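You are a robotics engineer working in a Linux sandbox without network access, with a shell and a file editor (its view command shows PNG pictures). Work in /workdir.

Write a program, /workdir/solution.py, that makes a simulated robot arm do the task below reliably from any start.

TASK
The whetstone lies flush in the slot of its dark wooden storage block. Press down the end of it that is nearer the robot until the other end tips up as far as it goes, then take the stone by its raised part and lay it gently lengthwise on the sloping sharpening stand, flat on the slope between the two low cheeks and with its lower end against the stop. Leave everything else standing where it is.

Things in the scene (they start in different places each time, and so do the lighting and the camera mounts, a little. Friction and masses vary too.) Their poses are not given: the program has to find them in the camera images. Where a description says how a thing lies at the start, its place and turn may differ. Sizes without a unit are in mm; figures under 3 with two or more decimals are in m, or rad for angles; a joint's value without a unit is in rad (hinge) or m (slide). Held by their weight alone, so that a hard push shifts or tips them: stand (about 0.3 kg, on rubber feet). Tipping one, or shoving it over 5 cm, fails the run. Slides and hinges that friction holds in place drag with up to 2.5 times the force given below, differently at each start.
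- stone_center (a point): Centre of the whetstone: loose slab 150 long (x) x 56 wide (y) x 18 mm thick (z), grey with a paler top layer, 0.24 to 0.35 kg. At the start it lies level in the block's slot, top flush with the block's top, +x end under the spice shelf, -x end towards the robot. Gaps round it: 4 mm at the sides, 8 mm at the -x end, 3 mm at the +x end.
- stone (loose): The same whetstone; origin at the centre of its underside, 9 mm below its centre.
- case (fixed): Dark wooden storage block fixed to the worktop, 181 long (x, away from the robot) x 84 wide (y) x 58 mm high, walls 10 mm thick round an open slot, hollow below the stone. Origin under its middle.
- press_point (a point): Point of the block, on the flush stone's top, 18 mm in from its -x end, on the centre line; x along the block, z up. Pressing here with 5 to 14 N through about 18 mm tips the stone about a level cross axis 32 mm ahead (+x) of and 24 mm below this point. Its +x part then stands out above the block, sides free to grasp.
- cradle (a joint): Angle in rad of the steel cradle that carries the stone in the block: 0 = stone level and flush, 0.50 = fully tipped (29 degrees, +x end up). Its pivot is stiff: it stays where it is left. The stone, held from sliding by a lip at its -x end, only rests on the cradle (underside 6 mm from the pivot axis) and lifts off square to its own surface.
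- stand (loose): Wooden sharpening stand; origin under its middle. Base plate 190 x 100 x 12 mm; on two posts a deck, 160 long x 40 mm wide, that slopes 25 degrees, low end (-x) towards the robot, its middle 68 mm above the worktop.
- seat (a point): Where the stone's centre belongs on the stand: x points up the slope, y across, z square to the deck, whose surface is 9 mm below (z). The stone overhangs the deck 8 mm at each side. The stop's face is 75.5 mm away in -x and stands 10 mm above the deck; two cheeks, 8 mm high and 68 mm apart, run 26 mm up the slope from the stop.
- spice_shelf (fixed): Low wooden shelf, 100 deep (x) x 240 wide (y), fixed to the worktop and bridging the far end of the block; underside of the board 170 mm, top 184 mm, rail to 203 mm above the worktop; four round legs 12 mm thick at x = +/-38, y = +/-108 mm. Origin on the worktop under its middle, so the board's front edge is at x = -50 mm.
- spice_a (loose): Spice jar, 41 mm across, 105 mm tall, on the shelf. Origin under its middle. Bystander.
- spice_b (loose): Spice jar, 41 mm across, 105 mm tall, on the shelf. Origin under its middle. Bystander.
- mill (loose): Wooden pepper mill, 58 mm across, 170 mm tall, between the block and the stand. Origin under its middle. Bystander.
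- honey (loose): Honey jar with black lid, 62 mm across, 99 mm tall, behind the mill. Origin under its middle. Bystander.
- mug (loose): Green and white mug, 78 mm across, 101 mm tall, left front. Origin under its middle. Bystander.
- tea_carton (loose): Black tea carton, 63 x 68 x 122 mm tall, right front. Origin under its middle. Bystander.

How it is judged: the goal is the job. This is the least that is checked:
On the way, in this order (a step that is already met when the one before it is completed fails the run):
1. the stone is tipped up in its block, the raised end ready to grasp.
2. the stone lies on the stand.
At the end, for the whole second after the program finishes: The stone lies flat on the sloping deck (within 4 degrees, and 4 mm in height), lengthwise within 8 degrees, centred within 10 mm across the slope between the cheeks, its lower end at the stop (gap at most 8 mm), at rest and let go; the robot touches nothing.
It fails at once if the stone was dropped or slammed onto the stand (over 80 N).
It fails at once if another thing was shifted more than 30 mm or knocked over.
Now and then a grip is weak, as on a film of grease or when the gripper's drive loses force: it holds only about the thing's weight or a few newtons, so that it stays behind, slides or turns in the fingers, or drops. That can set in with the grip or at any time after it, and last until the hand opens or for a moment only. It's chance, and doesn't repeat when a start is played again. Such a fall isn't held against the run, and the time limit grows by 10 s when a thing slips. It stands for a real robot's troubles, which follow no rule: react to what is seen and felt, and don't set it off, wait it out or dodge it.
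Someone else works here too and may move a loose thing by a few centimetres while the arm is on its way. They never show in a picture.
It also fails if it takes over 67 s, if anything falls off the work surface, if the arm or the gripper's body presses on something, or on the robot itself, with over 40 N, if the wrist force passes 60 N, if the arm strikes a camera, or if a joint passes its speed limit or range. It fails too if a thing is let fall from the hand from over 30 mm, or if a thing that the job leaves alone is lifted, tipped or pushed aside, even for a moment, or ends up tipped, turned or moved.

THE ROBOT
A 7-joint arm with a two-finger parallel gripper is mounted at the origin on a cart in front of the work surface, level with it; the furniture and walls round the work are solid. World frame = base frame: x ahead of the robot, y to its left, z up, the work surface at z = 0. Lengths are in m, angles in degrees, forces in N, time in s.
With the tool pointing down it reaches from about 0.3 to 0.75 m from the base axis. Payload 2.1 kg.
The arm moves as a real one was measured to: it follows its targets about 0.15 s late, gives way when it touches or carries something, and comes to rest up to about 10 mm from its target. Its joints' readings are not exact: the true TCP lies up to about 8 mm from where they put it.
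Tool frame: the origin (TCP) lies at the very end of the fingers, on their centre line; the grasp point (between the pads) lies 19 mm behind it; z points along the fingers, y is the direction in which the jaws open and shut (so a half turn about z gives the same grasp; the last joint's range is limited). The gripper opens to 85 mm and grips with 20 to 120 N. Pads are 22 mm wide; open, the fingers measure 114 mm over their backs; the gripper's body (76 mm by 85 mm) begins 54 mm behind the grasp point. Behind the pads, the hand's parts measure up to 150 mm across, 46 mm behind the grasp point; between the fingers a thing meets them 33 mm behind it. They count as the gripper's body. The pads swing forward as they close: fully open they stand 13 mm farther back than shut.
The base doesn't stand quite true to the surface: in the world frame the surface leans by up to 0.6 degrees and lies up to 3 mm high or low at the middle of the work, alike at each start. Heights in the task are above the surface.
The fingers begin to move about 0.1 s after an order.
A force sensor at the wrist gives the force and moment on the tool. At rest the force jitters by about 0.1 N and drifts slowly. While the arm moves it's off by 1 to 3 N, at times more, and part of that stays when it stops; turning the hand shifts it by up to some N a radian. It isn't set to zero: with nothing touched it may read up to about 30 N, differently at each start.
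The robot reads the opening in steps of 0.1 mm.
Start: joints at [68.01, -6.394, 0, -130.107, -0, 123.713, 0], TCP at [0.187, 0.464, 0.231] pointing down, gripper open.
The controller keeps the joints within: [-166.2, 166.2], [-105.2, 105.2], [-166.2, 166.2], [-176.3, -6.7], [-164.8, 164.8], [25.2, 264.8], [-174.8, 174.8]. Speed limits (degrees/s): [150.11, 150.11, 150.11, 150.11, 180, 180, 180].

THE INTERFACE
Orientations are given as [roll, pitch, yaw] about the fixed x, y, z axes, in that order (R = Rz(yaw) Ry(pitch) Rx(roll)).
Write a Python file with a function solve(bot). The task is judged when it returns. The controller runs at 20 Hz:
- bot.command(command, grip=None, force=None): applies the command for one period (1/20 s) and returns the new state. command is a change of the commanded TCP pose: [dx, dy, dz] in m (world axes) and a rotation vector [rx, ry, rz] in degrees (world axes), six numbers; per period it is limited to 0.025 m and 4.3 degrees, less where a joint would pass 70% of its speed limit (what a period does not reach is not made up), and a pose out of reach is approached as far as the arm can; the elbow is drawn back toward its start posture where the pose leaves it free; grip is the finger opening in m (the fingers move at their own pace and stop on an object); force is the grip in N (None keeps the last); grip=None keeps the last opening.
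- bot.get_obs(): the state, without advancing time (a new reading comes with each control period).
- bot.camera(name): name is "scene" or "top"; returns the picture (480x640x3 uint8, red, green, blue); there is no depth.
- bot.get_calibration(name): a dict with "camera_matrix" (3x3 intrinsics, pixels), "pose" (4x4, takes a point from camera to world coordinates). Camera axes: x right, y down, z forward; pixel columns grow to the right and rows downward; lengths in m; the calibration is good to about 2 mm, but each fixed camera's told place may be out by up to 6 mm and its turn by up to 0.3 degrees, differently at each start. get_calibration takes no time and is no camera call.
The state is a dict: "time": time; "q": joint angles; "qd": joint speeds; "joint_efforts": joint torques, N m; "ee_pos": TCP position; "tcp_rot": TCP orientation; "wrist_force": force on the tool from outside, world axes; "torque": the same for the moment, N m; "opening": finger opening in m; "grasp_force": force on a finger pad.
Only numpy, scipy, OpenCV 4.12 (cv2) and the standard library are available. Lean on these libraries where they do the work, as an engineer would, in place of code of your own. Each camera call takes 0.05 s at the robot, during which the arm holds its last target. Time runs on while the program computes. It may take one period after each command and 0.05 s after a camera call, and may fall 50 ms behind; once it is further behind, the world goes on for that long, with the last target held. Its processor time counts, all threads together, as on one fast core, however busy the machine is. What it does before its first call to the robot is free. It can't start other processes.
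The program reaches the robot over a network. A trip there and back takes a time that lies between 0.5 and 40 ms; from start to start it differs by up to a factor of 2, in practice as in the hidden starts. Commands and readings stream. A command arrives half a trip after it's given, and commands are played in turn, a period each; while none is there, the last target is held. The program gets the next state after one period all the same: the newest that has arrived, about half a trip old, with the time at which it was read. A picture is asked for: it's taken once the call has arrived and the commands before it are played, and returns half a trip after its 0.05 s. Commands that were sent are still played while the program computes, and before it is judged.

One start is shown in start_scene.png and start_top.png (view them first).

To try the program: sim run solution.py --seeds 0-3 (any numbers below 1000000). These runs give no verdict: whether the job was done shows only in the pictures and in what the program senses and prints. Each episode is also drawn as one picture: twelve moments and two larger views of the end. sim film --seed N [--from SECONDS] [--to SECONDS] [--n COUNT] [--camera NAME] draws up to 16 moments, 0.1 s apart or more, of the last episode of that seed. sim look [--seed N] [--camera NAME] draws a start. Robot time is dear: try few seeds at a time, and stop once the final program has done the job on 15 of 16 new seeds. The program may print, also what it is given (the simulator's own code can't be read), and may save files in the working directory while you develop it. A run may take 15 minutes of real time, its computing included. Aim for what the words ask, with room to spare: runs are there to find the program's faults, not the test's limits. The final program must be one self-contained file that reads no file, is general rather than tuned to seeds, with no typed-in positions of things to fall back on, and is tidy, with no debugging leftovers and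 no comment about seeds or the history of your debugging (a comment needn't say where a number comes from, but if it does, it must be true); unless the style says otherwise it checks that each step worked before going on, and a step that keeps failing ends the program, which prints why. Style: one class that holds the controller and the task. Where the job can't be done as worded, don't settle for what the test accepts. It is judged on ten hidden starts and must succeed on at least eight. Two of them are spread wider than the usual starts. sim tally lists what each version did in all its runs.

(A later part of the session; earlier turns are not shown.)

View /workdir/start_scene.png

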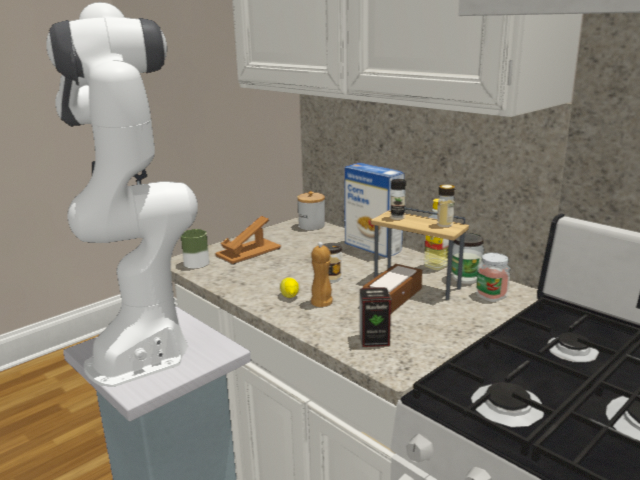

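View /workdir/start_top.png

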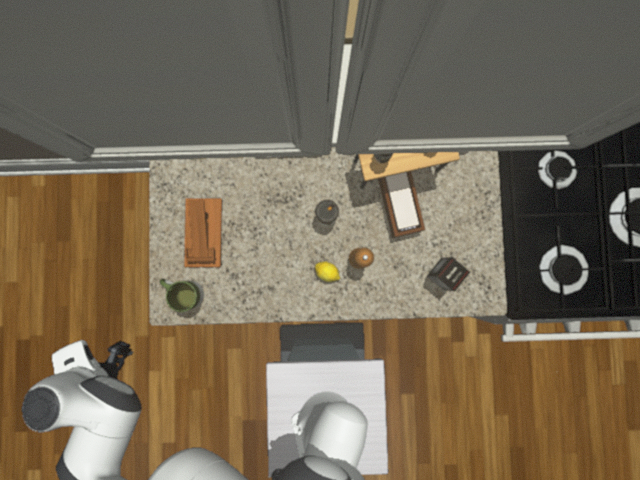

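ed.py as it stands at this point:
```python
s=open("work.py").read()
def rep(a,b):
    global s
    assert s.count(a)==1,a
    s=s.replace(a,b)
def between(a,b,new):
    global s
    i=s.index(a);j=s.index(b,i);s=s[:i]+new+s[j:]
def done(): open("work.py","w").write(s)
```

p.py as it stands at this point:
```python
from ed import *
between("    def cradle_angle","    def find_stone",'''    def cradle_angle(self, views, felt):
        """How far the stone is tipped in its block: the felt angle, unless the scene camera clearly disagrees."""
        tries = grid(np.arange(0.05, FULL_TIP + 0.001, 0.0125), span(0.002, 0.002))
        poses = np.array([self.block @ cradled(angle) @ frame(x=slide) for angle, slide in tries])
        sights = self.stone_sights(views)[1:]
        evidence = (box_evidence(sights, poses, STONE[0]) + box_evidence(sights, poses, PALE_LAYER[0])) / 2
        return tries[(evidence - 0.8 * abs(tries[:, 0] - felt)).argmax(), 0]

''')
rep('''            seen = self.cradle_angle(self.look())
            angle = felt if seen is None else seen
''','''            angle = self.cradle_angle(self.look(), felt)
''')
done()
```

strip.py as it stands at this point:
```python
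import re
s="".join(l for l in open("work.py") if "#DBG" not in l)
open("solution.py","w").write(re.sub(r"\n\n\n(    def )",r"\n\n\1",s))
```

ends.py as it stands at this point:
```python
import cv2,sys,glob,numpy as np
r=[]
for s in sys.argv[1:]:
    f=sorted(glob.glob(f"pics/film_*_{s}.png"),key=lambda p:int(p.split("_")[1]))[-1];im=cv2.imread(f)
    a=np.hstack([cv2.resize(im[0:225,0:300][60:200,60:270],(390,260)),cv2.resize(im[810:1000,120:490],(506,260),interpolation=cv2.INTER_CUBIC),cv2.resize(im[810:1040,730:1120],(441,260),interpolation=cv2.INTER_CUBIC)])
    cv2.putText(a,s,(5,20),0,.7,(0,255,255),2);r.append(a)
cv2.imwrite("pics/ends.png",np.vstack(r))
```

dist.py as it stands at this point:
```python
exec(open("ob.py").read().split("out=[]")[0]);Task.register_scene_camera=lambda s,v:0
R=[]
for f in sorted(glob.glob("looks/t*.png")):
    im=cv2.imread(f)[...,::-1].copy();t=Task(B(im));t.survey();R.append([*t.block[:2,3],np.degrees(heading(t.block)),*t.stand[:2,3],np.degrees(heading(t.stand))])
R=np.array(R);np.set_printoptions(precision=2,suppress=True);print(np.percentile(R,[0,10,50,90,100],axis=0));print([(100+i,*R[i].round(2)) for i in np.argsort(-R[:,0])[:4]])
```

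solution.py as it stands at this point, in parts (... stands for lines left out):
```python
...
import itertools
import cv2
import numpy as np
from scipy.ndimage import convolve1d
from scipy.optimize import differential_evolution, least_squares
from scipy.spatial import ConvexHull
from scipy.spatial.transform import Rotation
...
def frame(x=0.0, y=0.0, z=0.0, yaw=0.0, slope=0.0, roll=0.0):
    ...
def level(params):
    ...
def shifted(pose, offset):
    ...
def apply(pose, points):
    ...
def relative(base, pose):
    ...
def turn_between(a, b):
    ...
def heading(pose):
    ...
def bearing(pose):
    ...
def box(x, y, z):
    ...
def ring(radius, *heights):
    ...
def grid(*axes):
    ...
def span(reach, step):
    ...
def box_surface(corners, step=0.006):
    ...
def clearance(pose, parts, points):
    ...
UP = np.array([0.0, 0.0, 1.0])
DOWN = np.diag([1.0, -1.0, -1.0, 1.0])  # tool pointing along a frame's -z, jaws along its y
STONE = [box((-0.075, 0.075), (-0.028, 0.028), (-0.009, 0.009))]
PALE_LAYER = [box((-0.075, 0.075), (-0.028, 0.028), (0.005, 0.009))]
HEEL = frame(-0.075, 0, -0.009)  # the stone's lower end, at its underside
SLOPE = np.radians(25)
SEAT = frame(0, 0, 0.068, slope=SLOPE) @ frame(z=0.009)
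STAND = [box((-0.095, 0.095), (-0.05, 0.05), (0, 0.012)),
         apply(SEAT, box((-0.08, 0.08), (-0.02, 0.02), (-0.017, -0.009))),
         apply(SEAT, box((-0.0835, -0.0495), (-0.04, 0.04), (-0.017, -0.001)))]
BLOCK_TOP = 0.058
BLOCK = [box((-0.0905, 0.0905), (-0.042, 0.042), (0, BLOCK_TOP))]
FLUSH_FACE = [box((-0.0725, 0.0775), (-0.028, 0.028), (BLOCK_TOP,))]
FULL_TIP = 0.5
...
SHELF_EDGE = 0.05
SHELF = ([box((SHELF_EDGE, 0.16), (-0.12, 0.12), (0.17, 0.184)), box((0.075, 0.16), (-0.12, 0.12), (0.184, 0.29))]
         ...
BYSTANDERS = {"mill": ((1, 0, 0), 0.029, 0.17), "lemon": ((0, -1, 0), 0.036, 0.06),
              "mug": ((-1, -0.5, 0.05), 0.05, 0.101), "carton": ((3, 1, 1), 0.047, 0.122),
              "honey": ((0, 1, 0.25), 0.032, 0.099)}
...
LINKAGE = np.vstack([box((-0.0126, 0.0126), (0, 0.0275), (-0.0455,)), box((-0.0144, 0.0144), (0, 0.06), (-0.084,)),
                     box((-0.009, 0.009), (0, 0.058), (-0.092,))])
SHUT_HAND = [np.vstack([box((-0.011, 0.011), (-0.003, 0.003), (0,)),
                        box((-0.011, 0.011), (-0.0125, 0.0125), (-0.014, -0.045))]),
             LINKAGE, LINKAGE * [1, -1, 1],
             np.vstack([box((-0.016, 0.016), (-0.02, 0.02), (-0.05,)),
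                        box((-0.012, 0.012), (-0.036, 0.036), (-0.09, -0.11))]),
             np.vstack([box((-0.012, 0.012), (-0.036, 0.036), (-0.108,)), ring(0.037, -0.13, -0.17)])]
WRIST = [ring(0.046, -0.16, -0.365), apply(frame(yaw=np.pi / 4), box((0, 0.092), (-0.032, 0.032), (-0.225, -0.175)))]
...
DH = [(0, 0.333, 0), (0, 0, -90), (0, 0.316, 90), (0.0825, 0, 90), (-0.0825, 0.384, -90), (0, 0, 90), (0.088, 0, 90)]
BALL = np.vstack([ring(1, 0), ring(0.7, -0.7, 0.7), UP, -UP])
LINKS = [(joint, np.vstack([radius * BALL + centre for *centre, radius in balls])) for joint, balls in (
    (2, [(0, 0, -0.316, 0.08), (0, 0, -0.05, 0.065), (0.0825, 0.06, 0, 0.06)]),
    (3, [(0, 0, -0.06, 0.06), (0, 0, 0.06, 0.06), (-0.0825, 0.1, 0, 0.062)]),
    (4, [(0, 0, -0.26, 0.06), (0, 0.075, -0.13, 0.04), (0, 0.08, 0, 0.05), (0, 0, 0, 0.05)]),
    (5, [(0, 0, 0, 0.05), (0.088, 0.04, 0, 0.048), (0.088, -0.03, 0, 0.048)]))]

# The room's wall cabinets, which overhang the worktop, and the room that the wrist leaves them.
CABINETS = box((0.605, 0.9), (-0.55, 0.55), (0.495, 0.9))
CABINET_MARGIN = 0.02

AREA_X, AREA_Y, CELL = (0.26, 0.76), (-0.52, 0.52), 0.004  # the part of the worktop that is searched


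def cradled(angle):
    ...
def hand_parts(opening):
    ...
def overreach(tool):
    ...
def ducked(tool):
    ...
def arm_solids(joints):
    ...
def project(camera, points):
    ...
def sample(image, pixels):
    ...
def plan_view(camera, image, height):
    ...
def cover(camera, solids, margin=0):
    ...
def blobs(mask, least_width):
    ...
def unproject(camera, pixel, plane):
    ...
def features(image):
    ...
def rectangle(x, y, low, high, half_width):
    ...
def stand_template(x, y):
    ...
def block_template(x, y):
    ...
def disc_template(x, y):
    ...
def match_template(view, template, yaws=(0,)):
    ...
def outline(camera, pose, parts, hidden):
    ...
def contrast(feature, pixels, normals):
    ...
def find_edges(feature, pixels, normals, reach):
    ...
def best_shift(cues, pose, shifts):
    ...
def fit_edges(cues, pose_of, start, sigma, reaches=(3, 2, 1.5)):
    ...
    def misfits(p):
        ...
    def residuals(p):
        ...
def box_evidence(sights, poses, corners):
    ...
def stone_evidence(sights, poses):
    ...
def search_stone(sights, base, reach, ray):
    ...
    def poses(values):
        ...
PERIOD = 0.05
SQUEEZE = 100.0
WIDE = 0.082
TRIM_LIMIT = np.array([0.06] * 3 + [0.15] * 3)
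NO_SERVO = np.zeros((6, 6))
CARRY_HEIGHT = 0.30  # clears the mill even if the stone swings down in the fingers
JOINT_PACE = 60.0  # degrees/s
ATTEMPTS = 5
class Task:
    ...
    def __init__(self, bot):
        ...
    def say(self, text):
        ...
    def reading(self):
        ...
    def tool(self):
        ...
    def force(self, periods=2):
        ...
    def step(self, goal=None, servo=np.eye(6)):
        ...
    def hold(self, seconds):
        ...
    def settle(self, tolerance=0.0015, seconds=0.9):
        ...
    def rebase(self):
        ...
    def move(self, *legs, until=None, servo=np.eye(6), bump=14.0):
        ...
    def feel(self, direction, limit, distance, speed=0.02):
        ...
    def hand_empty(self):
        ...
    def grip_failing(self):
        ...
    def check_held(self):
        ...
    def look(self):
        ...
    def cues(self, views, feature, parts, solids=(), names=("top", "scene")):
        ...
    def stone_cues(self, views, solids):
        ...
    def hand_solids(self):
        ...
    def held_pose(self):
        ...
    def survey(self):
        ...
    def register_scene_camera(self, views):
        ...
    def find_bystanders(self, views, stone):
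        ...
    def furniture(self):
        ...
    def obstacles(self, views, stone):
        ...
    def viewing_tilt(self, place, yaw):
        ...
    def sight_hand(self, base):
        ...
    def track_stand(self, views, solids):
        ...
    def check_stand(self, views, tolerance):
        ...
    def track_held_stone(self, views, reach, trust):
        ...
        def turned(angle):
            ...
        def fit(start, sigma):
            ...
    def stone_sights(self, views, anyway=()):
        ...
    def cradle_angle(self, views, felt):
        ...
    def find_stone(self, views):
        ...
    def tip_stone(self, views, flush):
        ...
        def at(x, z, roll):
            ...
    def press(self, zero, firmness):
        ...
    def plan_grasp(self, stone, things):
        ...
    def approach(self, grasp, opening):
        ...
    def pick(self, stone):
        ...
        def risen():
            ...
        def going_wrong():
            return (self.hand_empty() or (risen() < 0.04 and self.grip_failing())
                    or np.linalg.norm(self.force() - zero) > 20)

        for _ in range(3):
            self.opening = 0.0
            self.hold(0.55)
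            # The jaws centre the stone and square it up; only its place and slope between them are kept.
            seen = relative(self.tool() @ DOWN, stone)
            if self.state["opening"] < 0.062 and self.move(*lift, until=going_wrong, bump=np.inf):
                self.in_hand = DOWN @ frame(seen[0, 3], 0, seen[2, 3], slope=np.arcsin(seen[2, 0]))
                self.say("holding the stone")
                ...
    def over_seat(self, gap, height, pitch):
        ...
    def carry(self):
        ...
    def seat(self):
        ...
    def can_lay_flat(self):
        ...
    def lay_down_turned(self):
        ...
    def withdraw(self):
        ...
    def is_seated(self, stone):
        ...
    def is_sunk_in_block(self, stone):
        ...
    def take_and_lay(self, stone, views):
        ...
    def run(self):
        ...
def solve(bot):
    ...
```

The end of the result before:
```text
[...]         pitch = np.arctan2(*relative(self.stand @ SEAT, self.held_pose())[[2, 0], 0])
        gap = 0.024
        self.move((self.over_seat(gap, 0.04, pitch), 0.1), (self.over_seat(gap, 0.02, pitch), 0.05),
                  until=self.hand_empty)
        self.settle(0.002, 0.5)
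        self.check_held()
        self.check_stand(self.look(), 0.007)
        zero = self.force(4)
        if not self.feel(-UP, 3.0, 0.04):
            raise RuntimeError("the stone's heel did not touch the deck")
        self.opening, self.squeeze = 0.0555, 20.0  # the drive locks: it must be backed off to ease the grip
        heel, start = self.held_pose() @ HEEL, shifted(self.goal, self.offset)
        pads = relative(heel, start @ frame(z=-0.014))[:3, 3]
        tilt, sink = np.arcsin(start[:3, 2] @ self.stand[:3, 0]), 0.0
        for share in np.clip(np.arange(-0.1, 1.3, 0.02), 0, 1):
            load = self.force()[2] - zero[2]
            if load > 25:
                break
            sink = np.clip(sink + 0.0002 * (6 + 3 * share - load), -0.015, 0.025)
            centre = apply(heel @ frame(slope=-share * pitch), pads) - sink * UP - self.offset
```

```bash
cd /workdir && cat > p.py <<'E'
from ed import *
rep("# The room's wall cabinets, which overhang the worktop, and the room that the wrist leaves them.","# The kitchen's built-in wall cabinets, which overhang the worktop and limit where the wrist may go.")
rep('''            # The jaws centre the stone and square it up; only its place and slope between them are kept.
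            seen = relative(self.tool() @ DOWN, stone)
            if self.state["opening"] < 0.062 and self.move(*lift, until=going_wrong, bump=np.inf):
''','''            seen = relative(self.tool() @ DOWN, stone)
            if self.state["opening"] < 0.062 and self.move(*lift, until=going_wrong, bump=np.inf):
                # The jaws centre the stone and square it up; only its place and slope between them are kept.
''')
done()
E
python3 p.py; python3 strip.py; md5sum solution.py; sim run solution.py --seeds 210-215 | tee f3.log | grep -v -e picture -e printed; python3 ends.py 210 211 212 213 214 215
```

View /workdir/pics/ends.png

```text
94955279b5a535ed261d8bba23bf0744  solution.py
seed 210: ran (53.91 s, 4.16 s of it while the program computed)
  peaks (forces smoothed over 0.04 s; joint_speed as a share of its limit): {'wrist_N': 25.69, 'joint_speed': 0.66}; upsets: ['stand was moved 23 mm at 33.3 s']
     11.1 s  pressed; the stone is tipped by 29 degrees
     16.6 s  the stone did not come up with the hand
     20.0 s  the stone is not in its seat yet
     27.8 s  holding the stone
     35.4 s  the stand has been moved
     51.9 s  done: the stone lies on the stand against the stop
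seed 211: ran (46.25 s, 2.97 s of it while the program computed)
  peaks (forces smoothed over 0.04 s; joint_speed as a share of its limit): {'wrist_N': 27.47, 'joint_speed': 0.68}; upsets: ['stand was moved 22 mm at 26.2 s']
     13.5 s  pressed; the stone is tipped by 29 degrees
     18.1 s  the grip is poor
     21.1 s  holding the stone
     28.5 s  the stand has been moved
     44.2 s  done: the stone lies on the stand against the stop
seed 212: ran (37.58 s, 2.81 s of it while the program computed)
  peaks (forces smoothed over 0.04 s; joint_speed as a share of its limit): {'wrist_N': 27.59, 'joint_speed': 0.67}
     11.0 s  pressed; the stone is tipped by 29 degrees
     17.2 s  holding the stone
     35.3 s  done: the stone lies on the stand against the stop
seed 213: ran (37.58 s, 2.7 s of it while the program computed)
  peaks (forces smoothed over 0.04 s; joint_speed as a share of its limit): {'wrist_N': 25.64, 'joint_speed': 0.68}
     12.1 s  pressed; the stone is tipped by 29 degrees
     18.2 s  holding the stone
     35.5 s  done: the stone lies on the stand against the stop
seed 214: ran (39.33 s, 2.4 s of it while the program computed)
  peaks (forces smoothed over 0.04 s; joint_speed as a share of its limit): {'wrist_N': 26.1, 'joint_speed': 0.65}; upsets: ['stand was moved 24 mm at 22.9 s']
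     13.2 s  pressed; the stone is tipped by 29 degrees
     19.2 s  holding the stone
     37.2 s  done: the stone lies on the stand against the stop
seed 215: ran (39.07 s, 2.46 s of it while the program computed)
  peaks (forces smoothed over 0.04 s; joint_speed as a share of its limit): {'wrist_N': 25.79, 'joint_speed': 0.67}; upsets: ['stand was moved 25 mm at 22.5 s']
     13.4 s  pressed; the stone is tipped by 29 degrees
     19.4 s  holding the stone
     37.0 s  done: the stone lies on the stand against the stop
6 run
```

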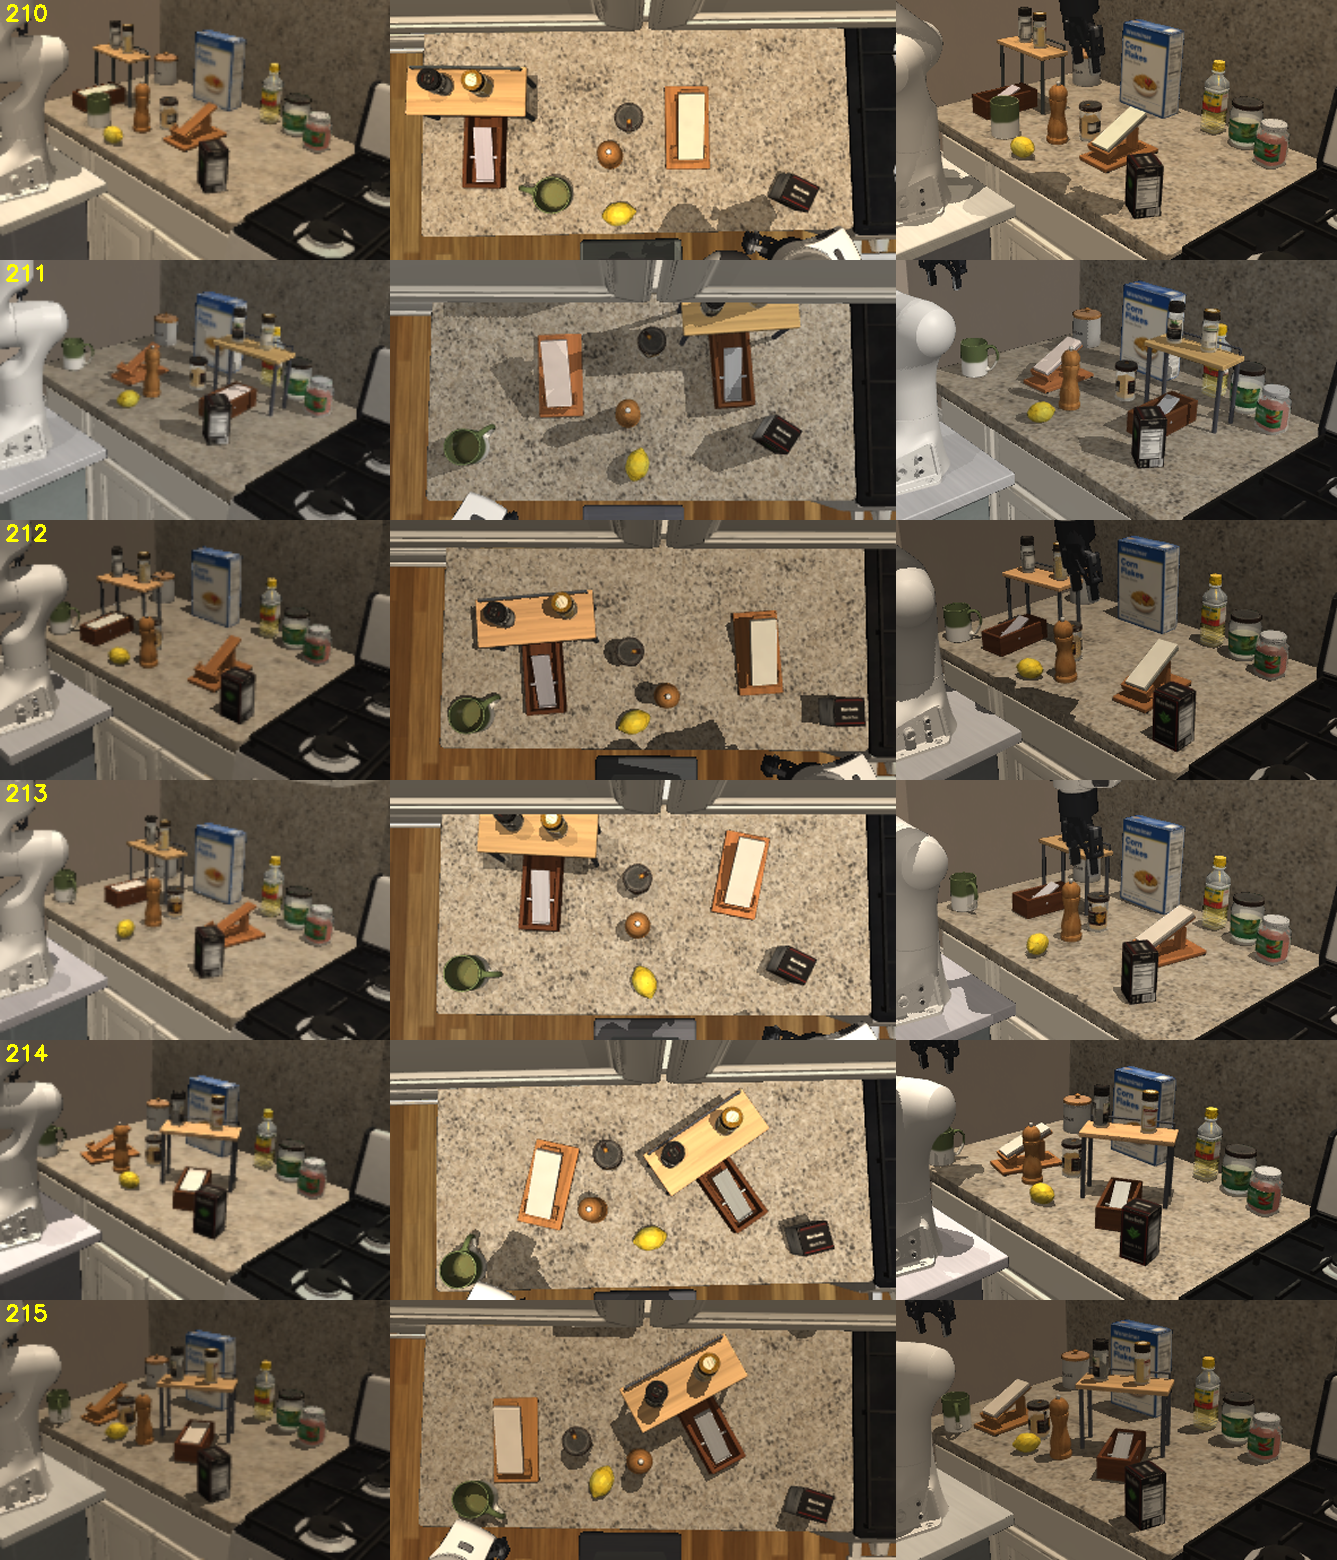

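```bash
cd /workdir && cat > dist.py <<'E'
exec(open("ob.py").read().split("out=[]")[0]);Task.register_scene_camera=lambda s,v:0
R=[]
for f in sorted(glob.glob("looks/t*.png")):
    im=cv2.imread(f)[...,::-1].copy();t=Task(B(im));t.survey();x,y,r,h=t.find_bystanders(t.first,t.block@cradled(0))[0]
    P=ring(r,*np.linspace(0,h,18))+[x,y,0]
    c=min(clearance(t.stand@SEAT@frame(.036+g,0,-.014+z)@DOWN,hand_parts(.074),P) for g in(0,.02,.04) for z in(0,.03))
    R.append([*apply(np.linalg.inv(t.stand),[x,y,0])[:2]*1e3,c*1e3])
R=np.array(R);np.set_printoptions(precision=0,suppress=True);print(R[np.argsort(abs(R[:,1]))][:14])
E
python3 dist.py; sim film --seed 214 --from 22 --to 36 --n 16 --camera top
```

```text
[[-100. -106.   30.]
 [ -52.  114.   16.]
 [ -87. -123.   30.]
 [ -50. -128.   25.]
 [ -39.  138.   30.]
 [ -74. -143.   30.]
 [ -44.  146.   30.]
 [ -34.  158.   30.]
 [ -58. -177.   30.]
 [  -4. -177.   30.]
 [-138. -183.   30.]
 [ -54.  186.   30.]
 [ -36. -192.   30.]
 [ -40.  193.   30.]]
picture: /workdir/pics/part_2_214.png
```

View /workdir/pics/part_2_214.png

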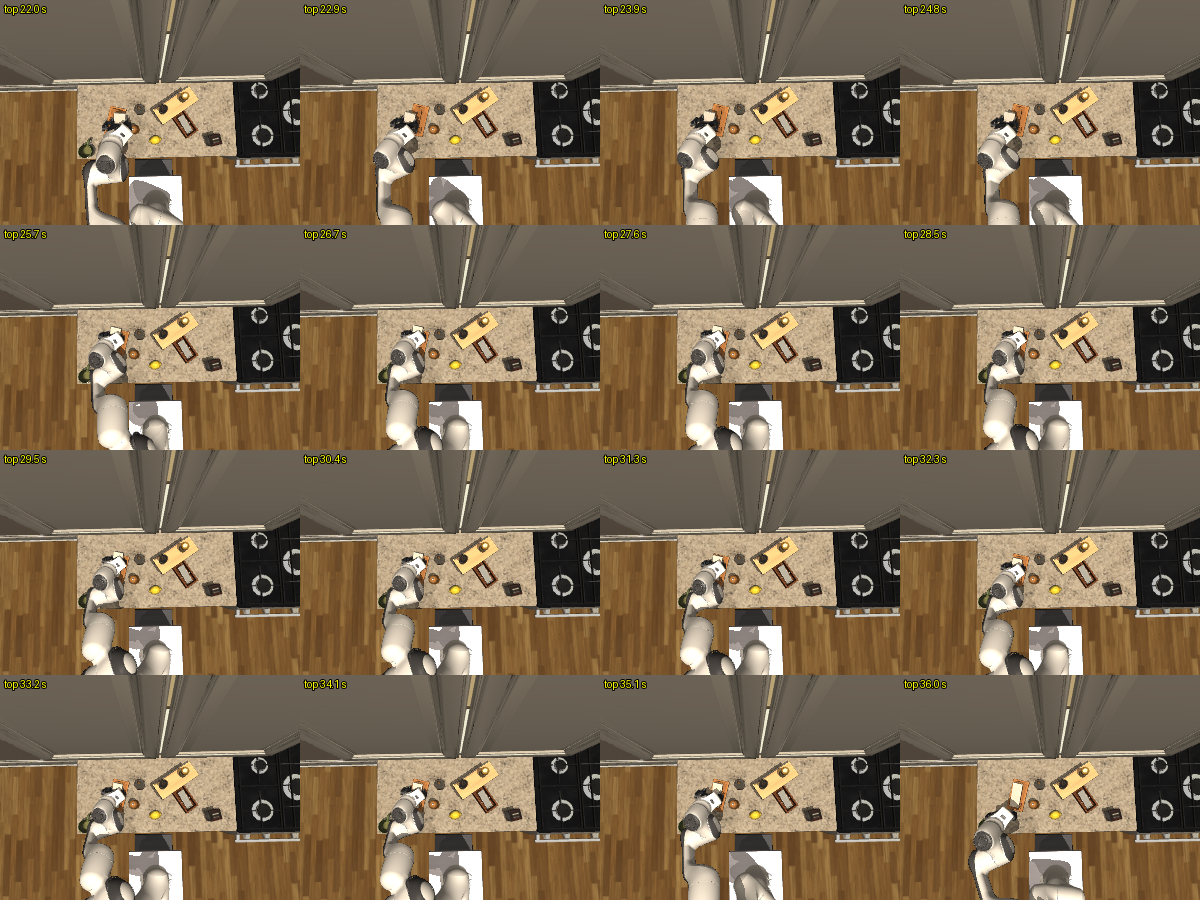

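```bash
cd /workdir && sim run solution.py --seeds 216-220 | tee f4.log | grep -v -e picture -e printed; python3 ends.py 216 217 218 219 220
```

View /workdir/pics/ends.png

```text
seed 216: ran (39.81 s, 2.84 s of it while the program computed)
  peaks (forces smoothed over 0.04 s; joint_speed as a share of its limit): {'wrist_N': 26.16, 'joint_speed': 0.67}; upsets: ['stand was moved 17 mm at 8.1 s']
     14.1 s  pressed; the stone is tipped by 29 degrees
     20.2 s  holding the stone
     37.7 s  done: the stone lies on the stand against the stop
seed 217: ran (42.48 s, 2.68 s of it while the program computed)
  peaks (forces smoothed over 0.04 s; joint_speed as a share of its limit): {'wrist_N': 25.61, 'joint_speed': 0.59}
     13.8 s  pressed; the stone is tipped by 29 degrees
     18.2 s  the grip is poor
     19.8 s  the grip is poor
     22.8 s  holding the stone
     40.2 s  done: the stone lies on the stand against the stop
seed 218: ran (39.43 s, 2.59 s of it while the program computed)
  peaks (forces smoothed over 0.04 s; joint_speed as a share of its limit): {'wrist_N': 27.25, 'joint_speed': 0.66}; upsets: ['stand was moved 30 mm at 22.5 s']
     13.3 s  pressed; the stone is tipped by 29 degrees
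     19.2 s  holding the stone
     37.3 s  done: the stone lies on the stand against the stop
seed 219: ran (37.61 s, 2.92 s of it while the program computed)
  peaks (forces smoothed over 0.04 s; joint_speed as a share of its limit): {'wrist_N': 25.99, 'joint_speed': 0.68}; upsets: ['stand was moved 19 mm at 20.9 s']
     11.3 s  pressed; the stone is tipped by 29 degrees
     17.8 s  holding the stone
     35.4 s  done: the stone lies on the stand against the stop
seed 220: ran (37.76 s, 2.28 s of it while the program computed)
  peaks (forces smoothed over 0.04 s; joint_speed as a share of its limit): {'wrist_N': 26.08, 'joint_speed': 0.69}
     11.4 s  pressed; the stone is tipped by 29 degrees
     17.8 s  holding the stone
     35.6 s  done: the stone lies on the stand against the stop
5 run
```

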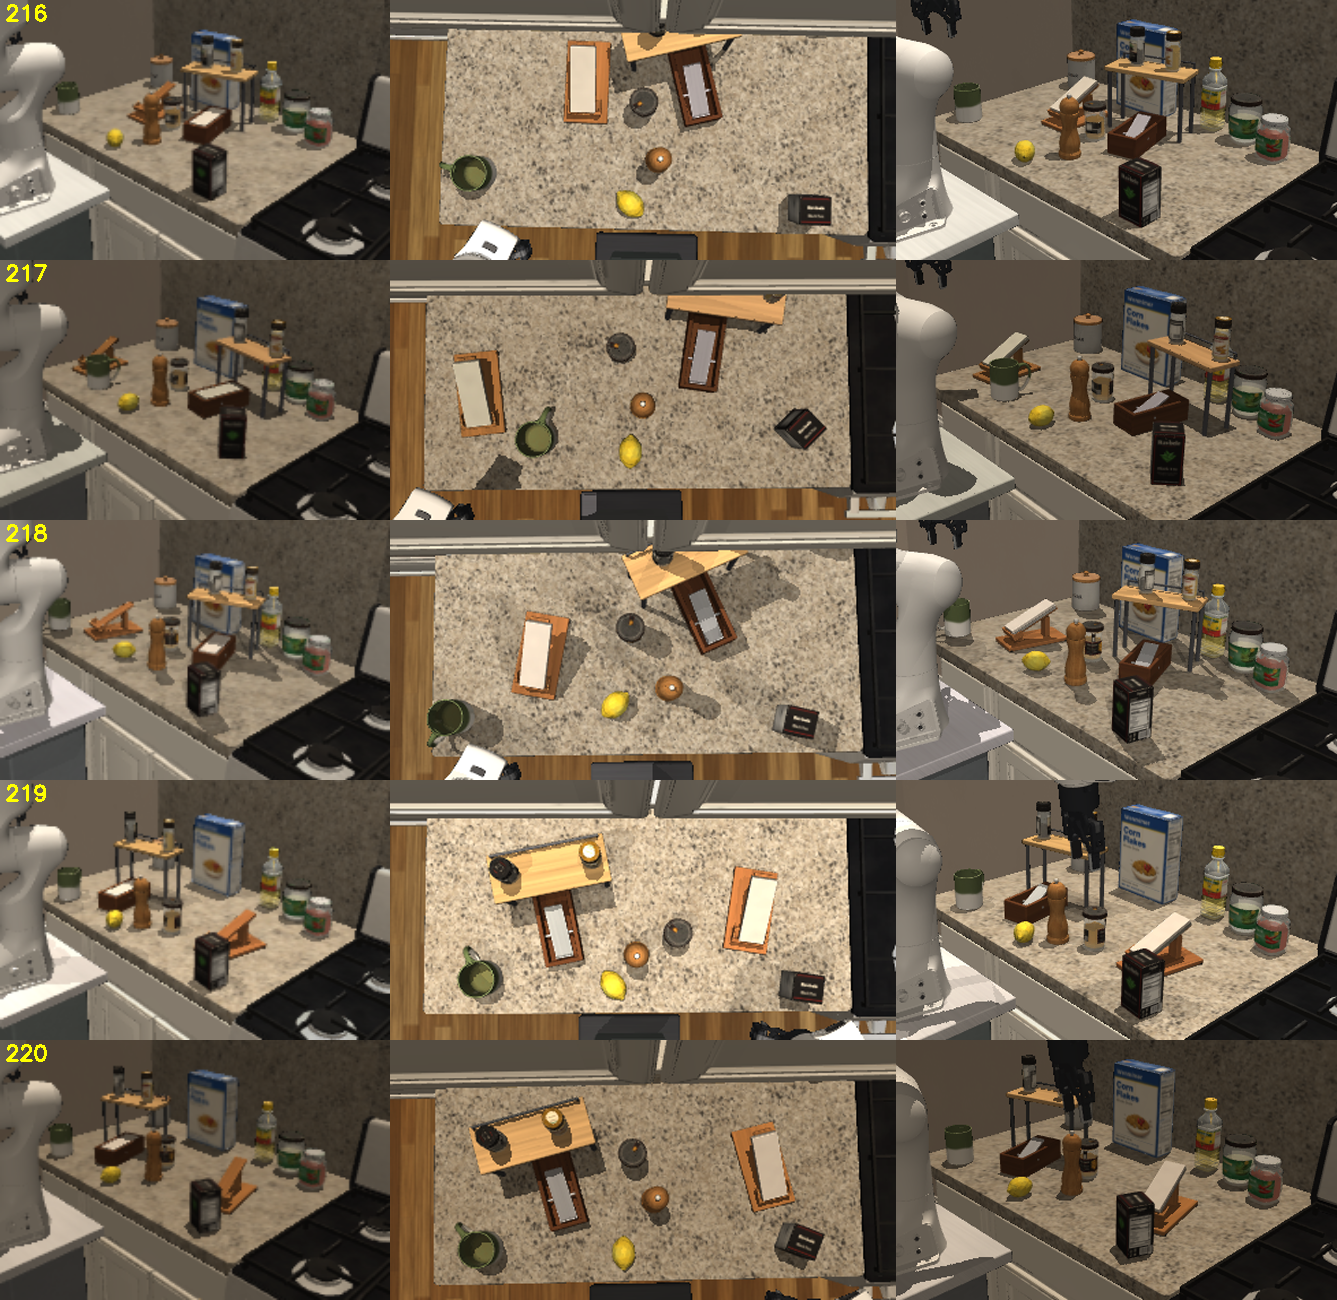

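```bash
cd /workdir && sim run solution.py --seeds 221-225 | tee f5.log | grep -v -e picture -e printed; python3 ends.py 221 222 223 224 225; md5sum solution.py; sim tally
```

View /workdir/pics/ends.png

```text
seed 221: ran (40.01 s, 2.54 s of it while the program computed)
  peaks (forces smoothed over 0.04 s; joint_speed as a share of its limit): {'wrist_N': 26.04, 'joint_speed': 0.44}; upsets: ['stand was moved 17 mm at 23.1 s']
     13.1 s  pressed; the stone is tipped by 29 degrees
     19.1 s  holding the stone
     37.9 s  done: the stone lies on the stand against the stop
seed 222: ran (44.53 s, 3.25 s of it while the program computed)
  peaks (forces smoothed over 0.04 s; joint_speed as a share of its limit): {'wrist_N': 26.51, 'joint_speed': 0.53}; upsets: ['stand was moved 31 mm at 24.4 s']
     12.7 s  pressed; the stone is tipped by 27 degrees
     18.6 s  holding the stone
     26.0 s  the stand has been moved
     42.5 s  done: the stone lies on the stand against the stop
seed 223: ran (38.04 s, 2.62 s of it while the program computed)
  peaks (forces smoothed over 0.04 s; joint_speed as a share of its limit): {'wrist_N': 25.75, 'joint_speed': 0.69}; upsets: ['stand was moved 23 mm at 20.6 s']
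     11.5 s  pressed; the stone is tipped by 29 degrees
     17.9 s  holding the stone
     35.9 s  done: the stone lies on the stand against the stop
seed 224: ran (37.76 s, 2.83 s of it while the program computed)
  peaks (forces smoothed over 0.04 s; joint_speed as a share of its limit): {'wrist_N': 27.26, 'joint_speed': 0.62}
     12.0 s  pressed; the stone is tipped by 29 degrees
     18.0 s  holding the stone
     35.6 s  done: the stone lies on the stand against the stop
seed 225: ran (38.17 s, 1.96 s of it while the program computed)
  peaks (forces smoothed over 0.04 s; joint_speed as a share of its limit): {'wrist_N': 28.17, 'joint_speed': 0.71}; upsets: ['stand was moved 20 mm at 22.9 s']
     12.5 s  pressed; the stone is tipped by 29 degrees
     19.8 s  holding the stone
     36.1 s  done: the stone lies on the stand against the stop
5 run
94955279b5a535ed261d8bba23bf0744  solution.py
versions 1-3: 13 runs
version 4, dev.py: 2 runs, on seeds 3-4; peak wrist force 41 N, highest fall 4 mm, largest shift of a thing to be left alone 1 mm
version 5, dev.py: 2 runs, on seeds 3-4; peak wrist force 29 N, highest fall 0 mm, largest shift of a thing to be left alone 1 mm
version 6, dev.py: 8 runs, on seeds 0-7; peak wrist force 31 N, highest fall 0 mm, largest shift of a thing to be left alone 1 mm
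version 7, dev.py: 4 runs, on seeds 0-3; peak wrist force 29 N, highest fall 1 mm, largest shift of a thing to be left alone 1 mm
version 8, dev.py: 4 runs, on seeds 1-4; peak wrist force 29 N, highest fall 162 mm, largest shift of a thing to be left alone 42 mm
version 9, dev.py: 4 runs, on seeds 1,3,5-6; peak wrist force 30 N, highest fall 188 mm, largest shift of a thing to be left alone 45 mm
version 10, dev.py: 3 runs, on seeds 1,117,122; peak wrist force 28 N, highest fall 34 mm, largest shift of a thing to be left alone 1 mm
version 11, dev.py: 2 runs, on seeds 117,122; peak wrist force 29 N, highest fall 0 mm, largest shift of a thing to be left alone 1 mm
version 12, dev.py: 2 runs, on seeds 117,122; peak wrist force 28 N, highest fall 0 mm, largest shift of a thing to be left alone 1 mm
version 13, solution.py: 10 runs, on seeds 200-209; peak wrist force 41 N, highest fall 0 mm, largest shift of a thing to be left alone 2 mm
version 14, dev.py: 1 runs, on seeds 208; peak wrist force 35 N, highest fall 2 mm, largest shift of a thing to be left alone 0 mm
version 15, solution.py as it stands: 16 runs, on seeds 210-225; peak wrist force 28 N, highest fall 4 mm, largest shift of a thing to be left alone 1 mm
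```

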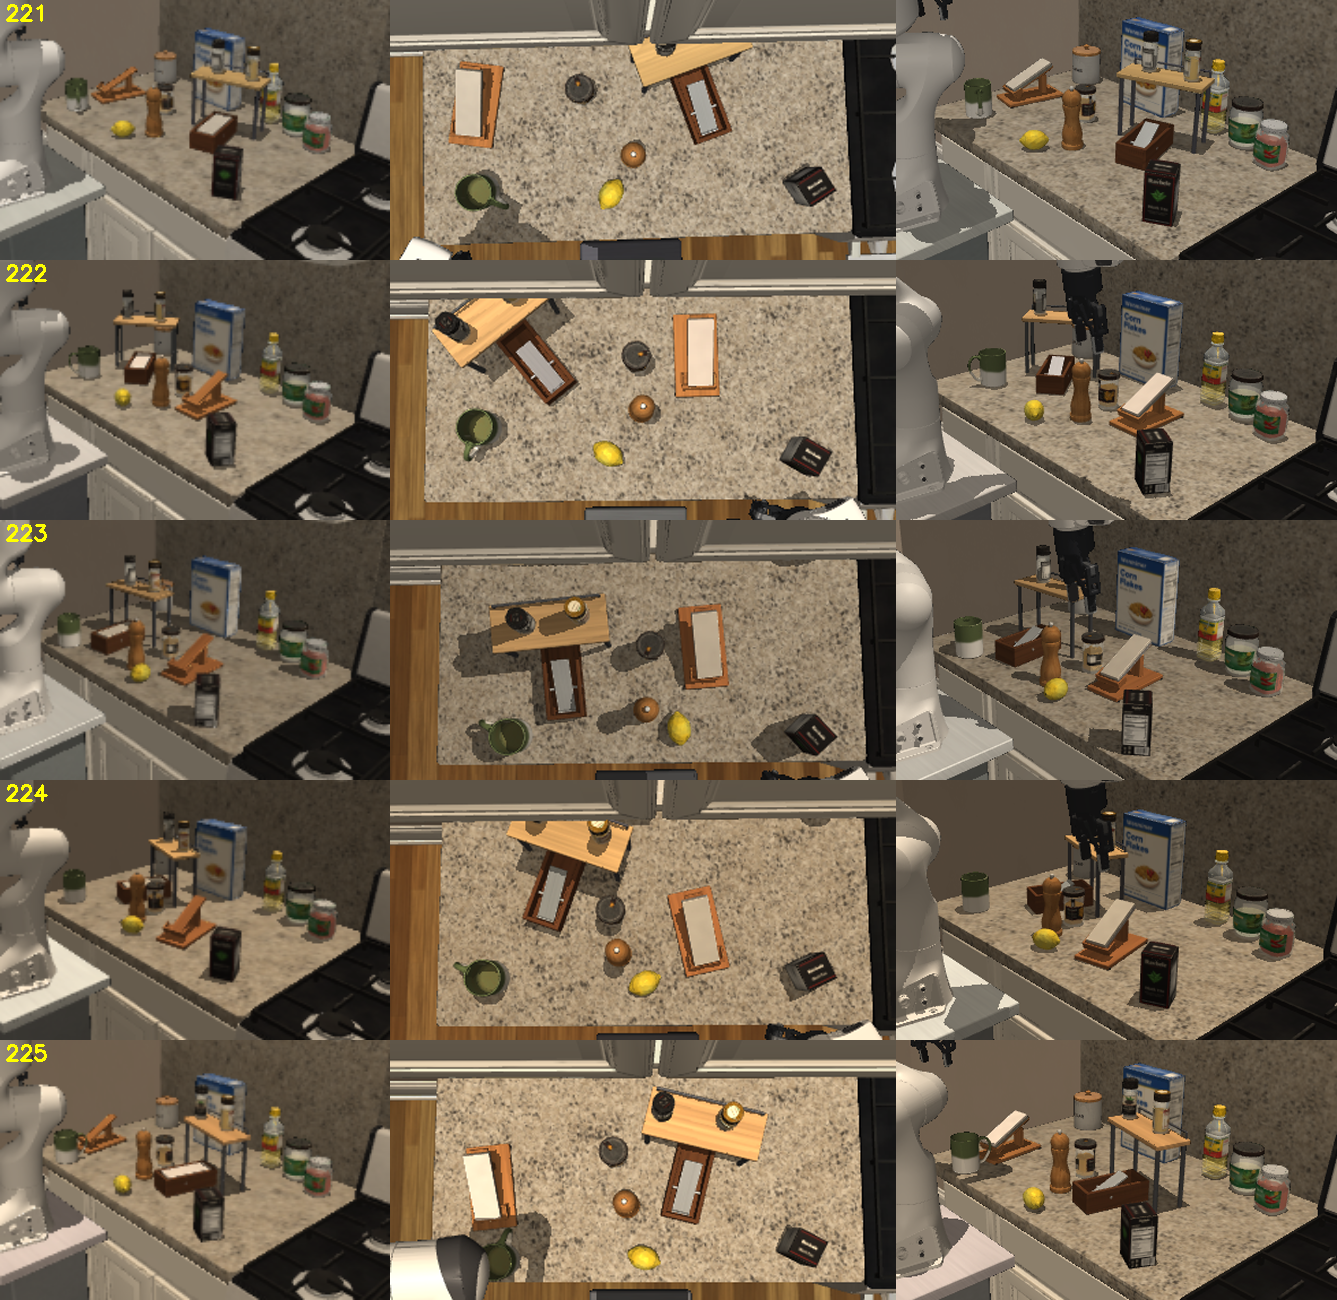

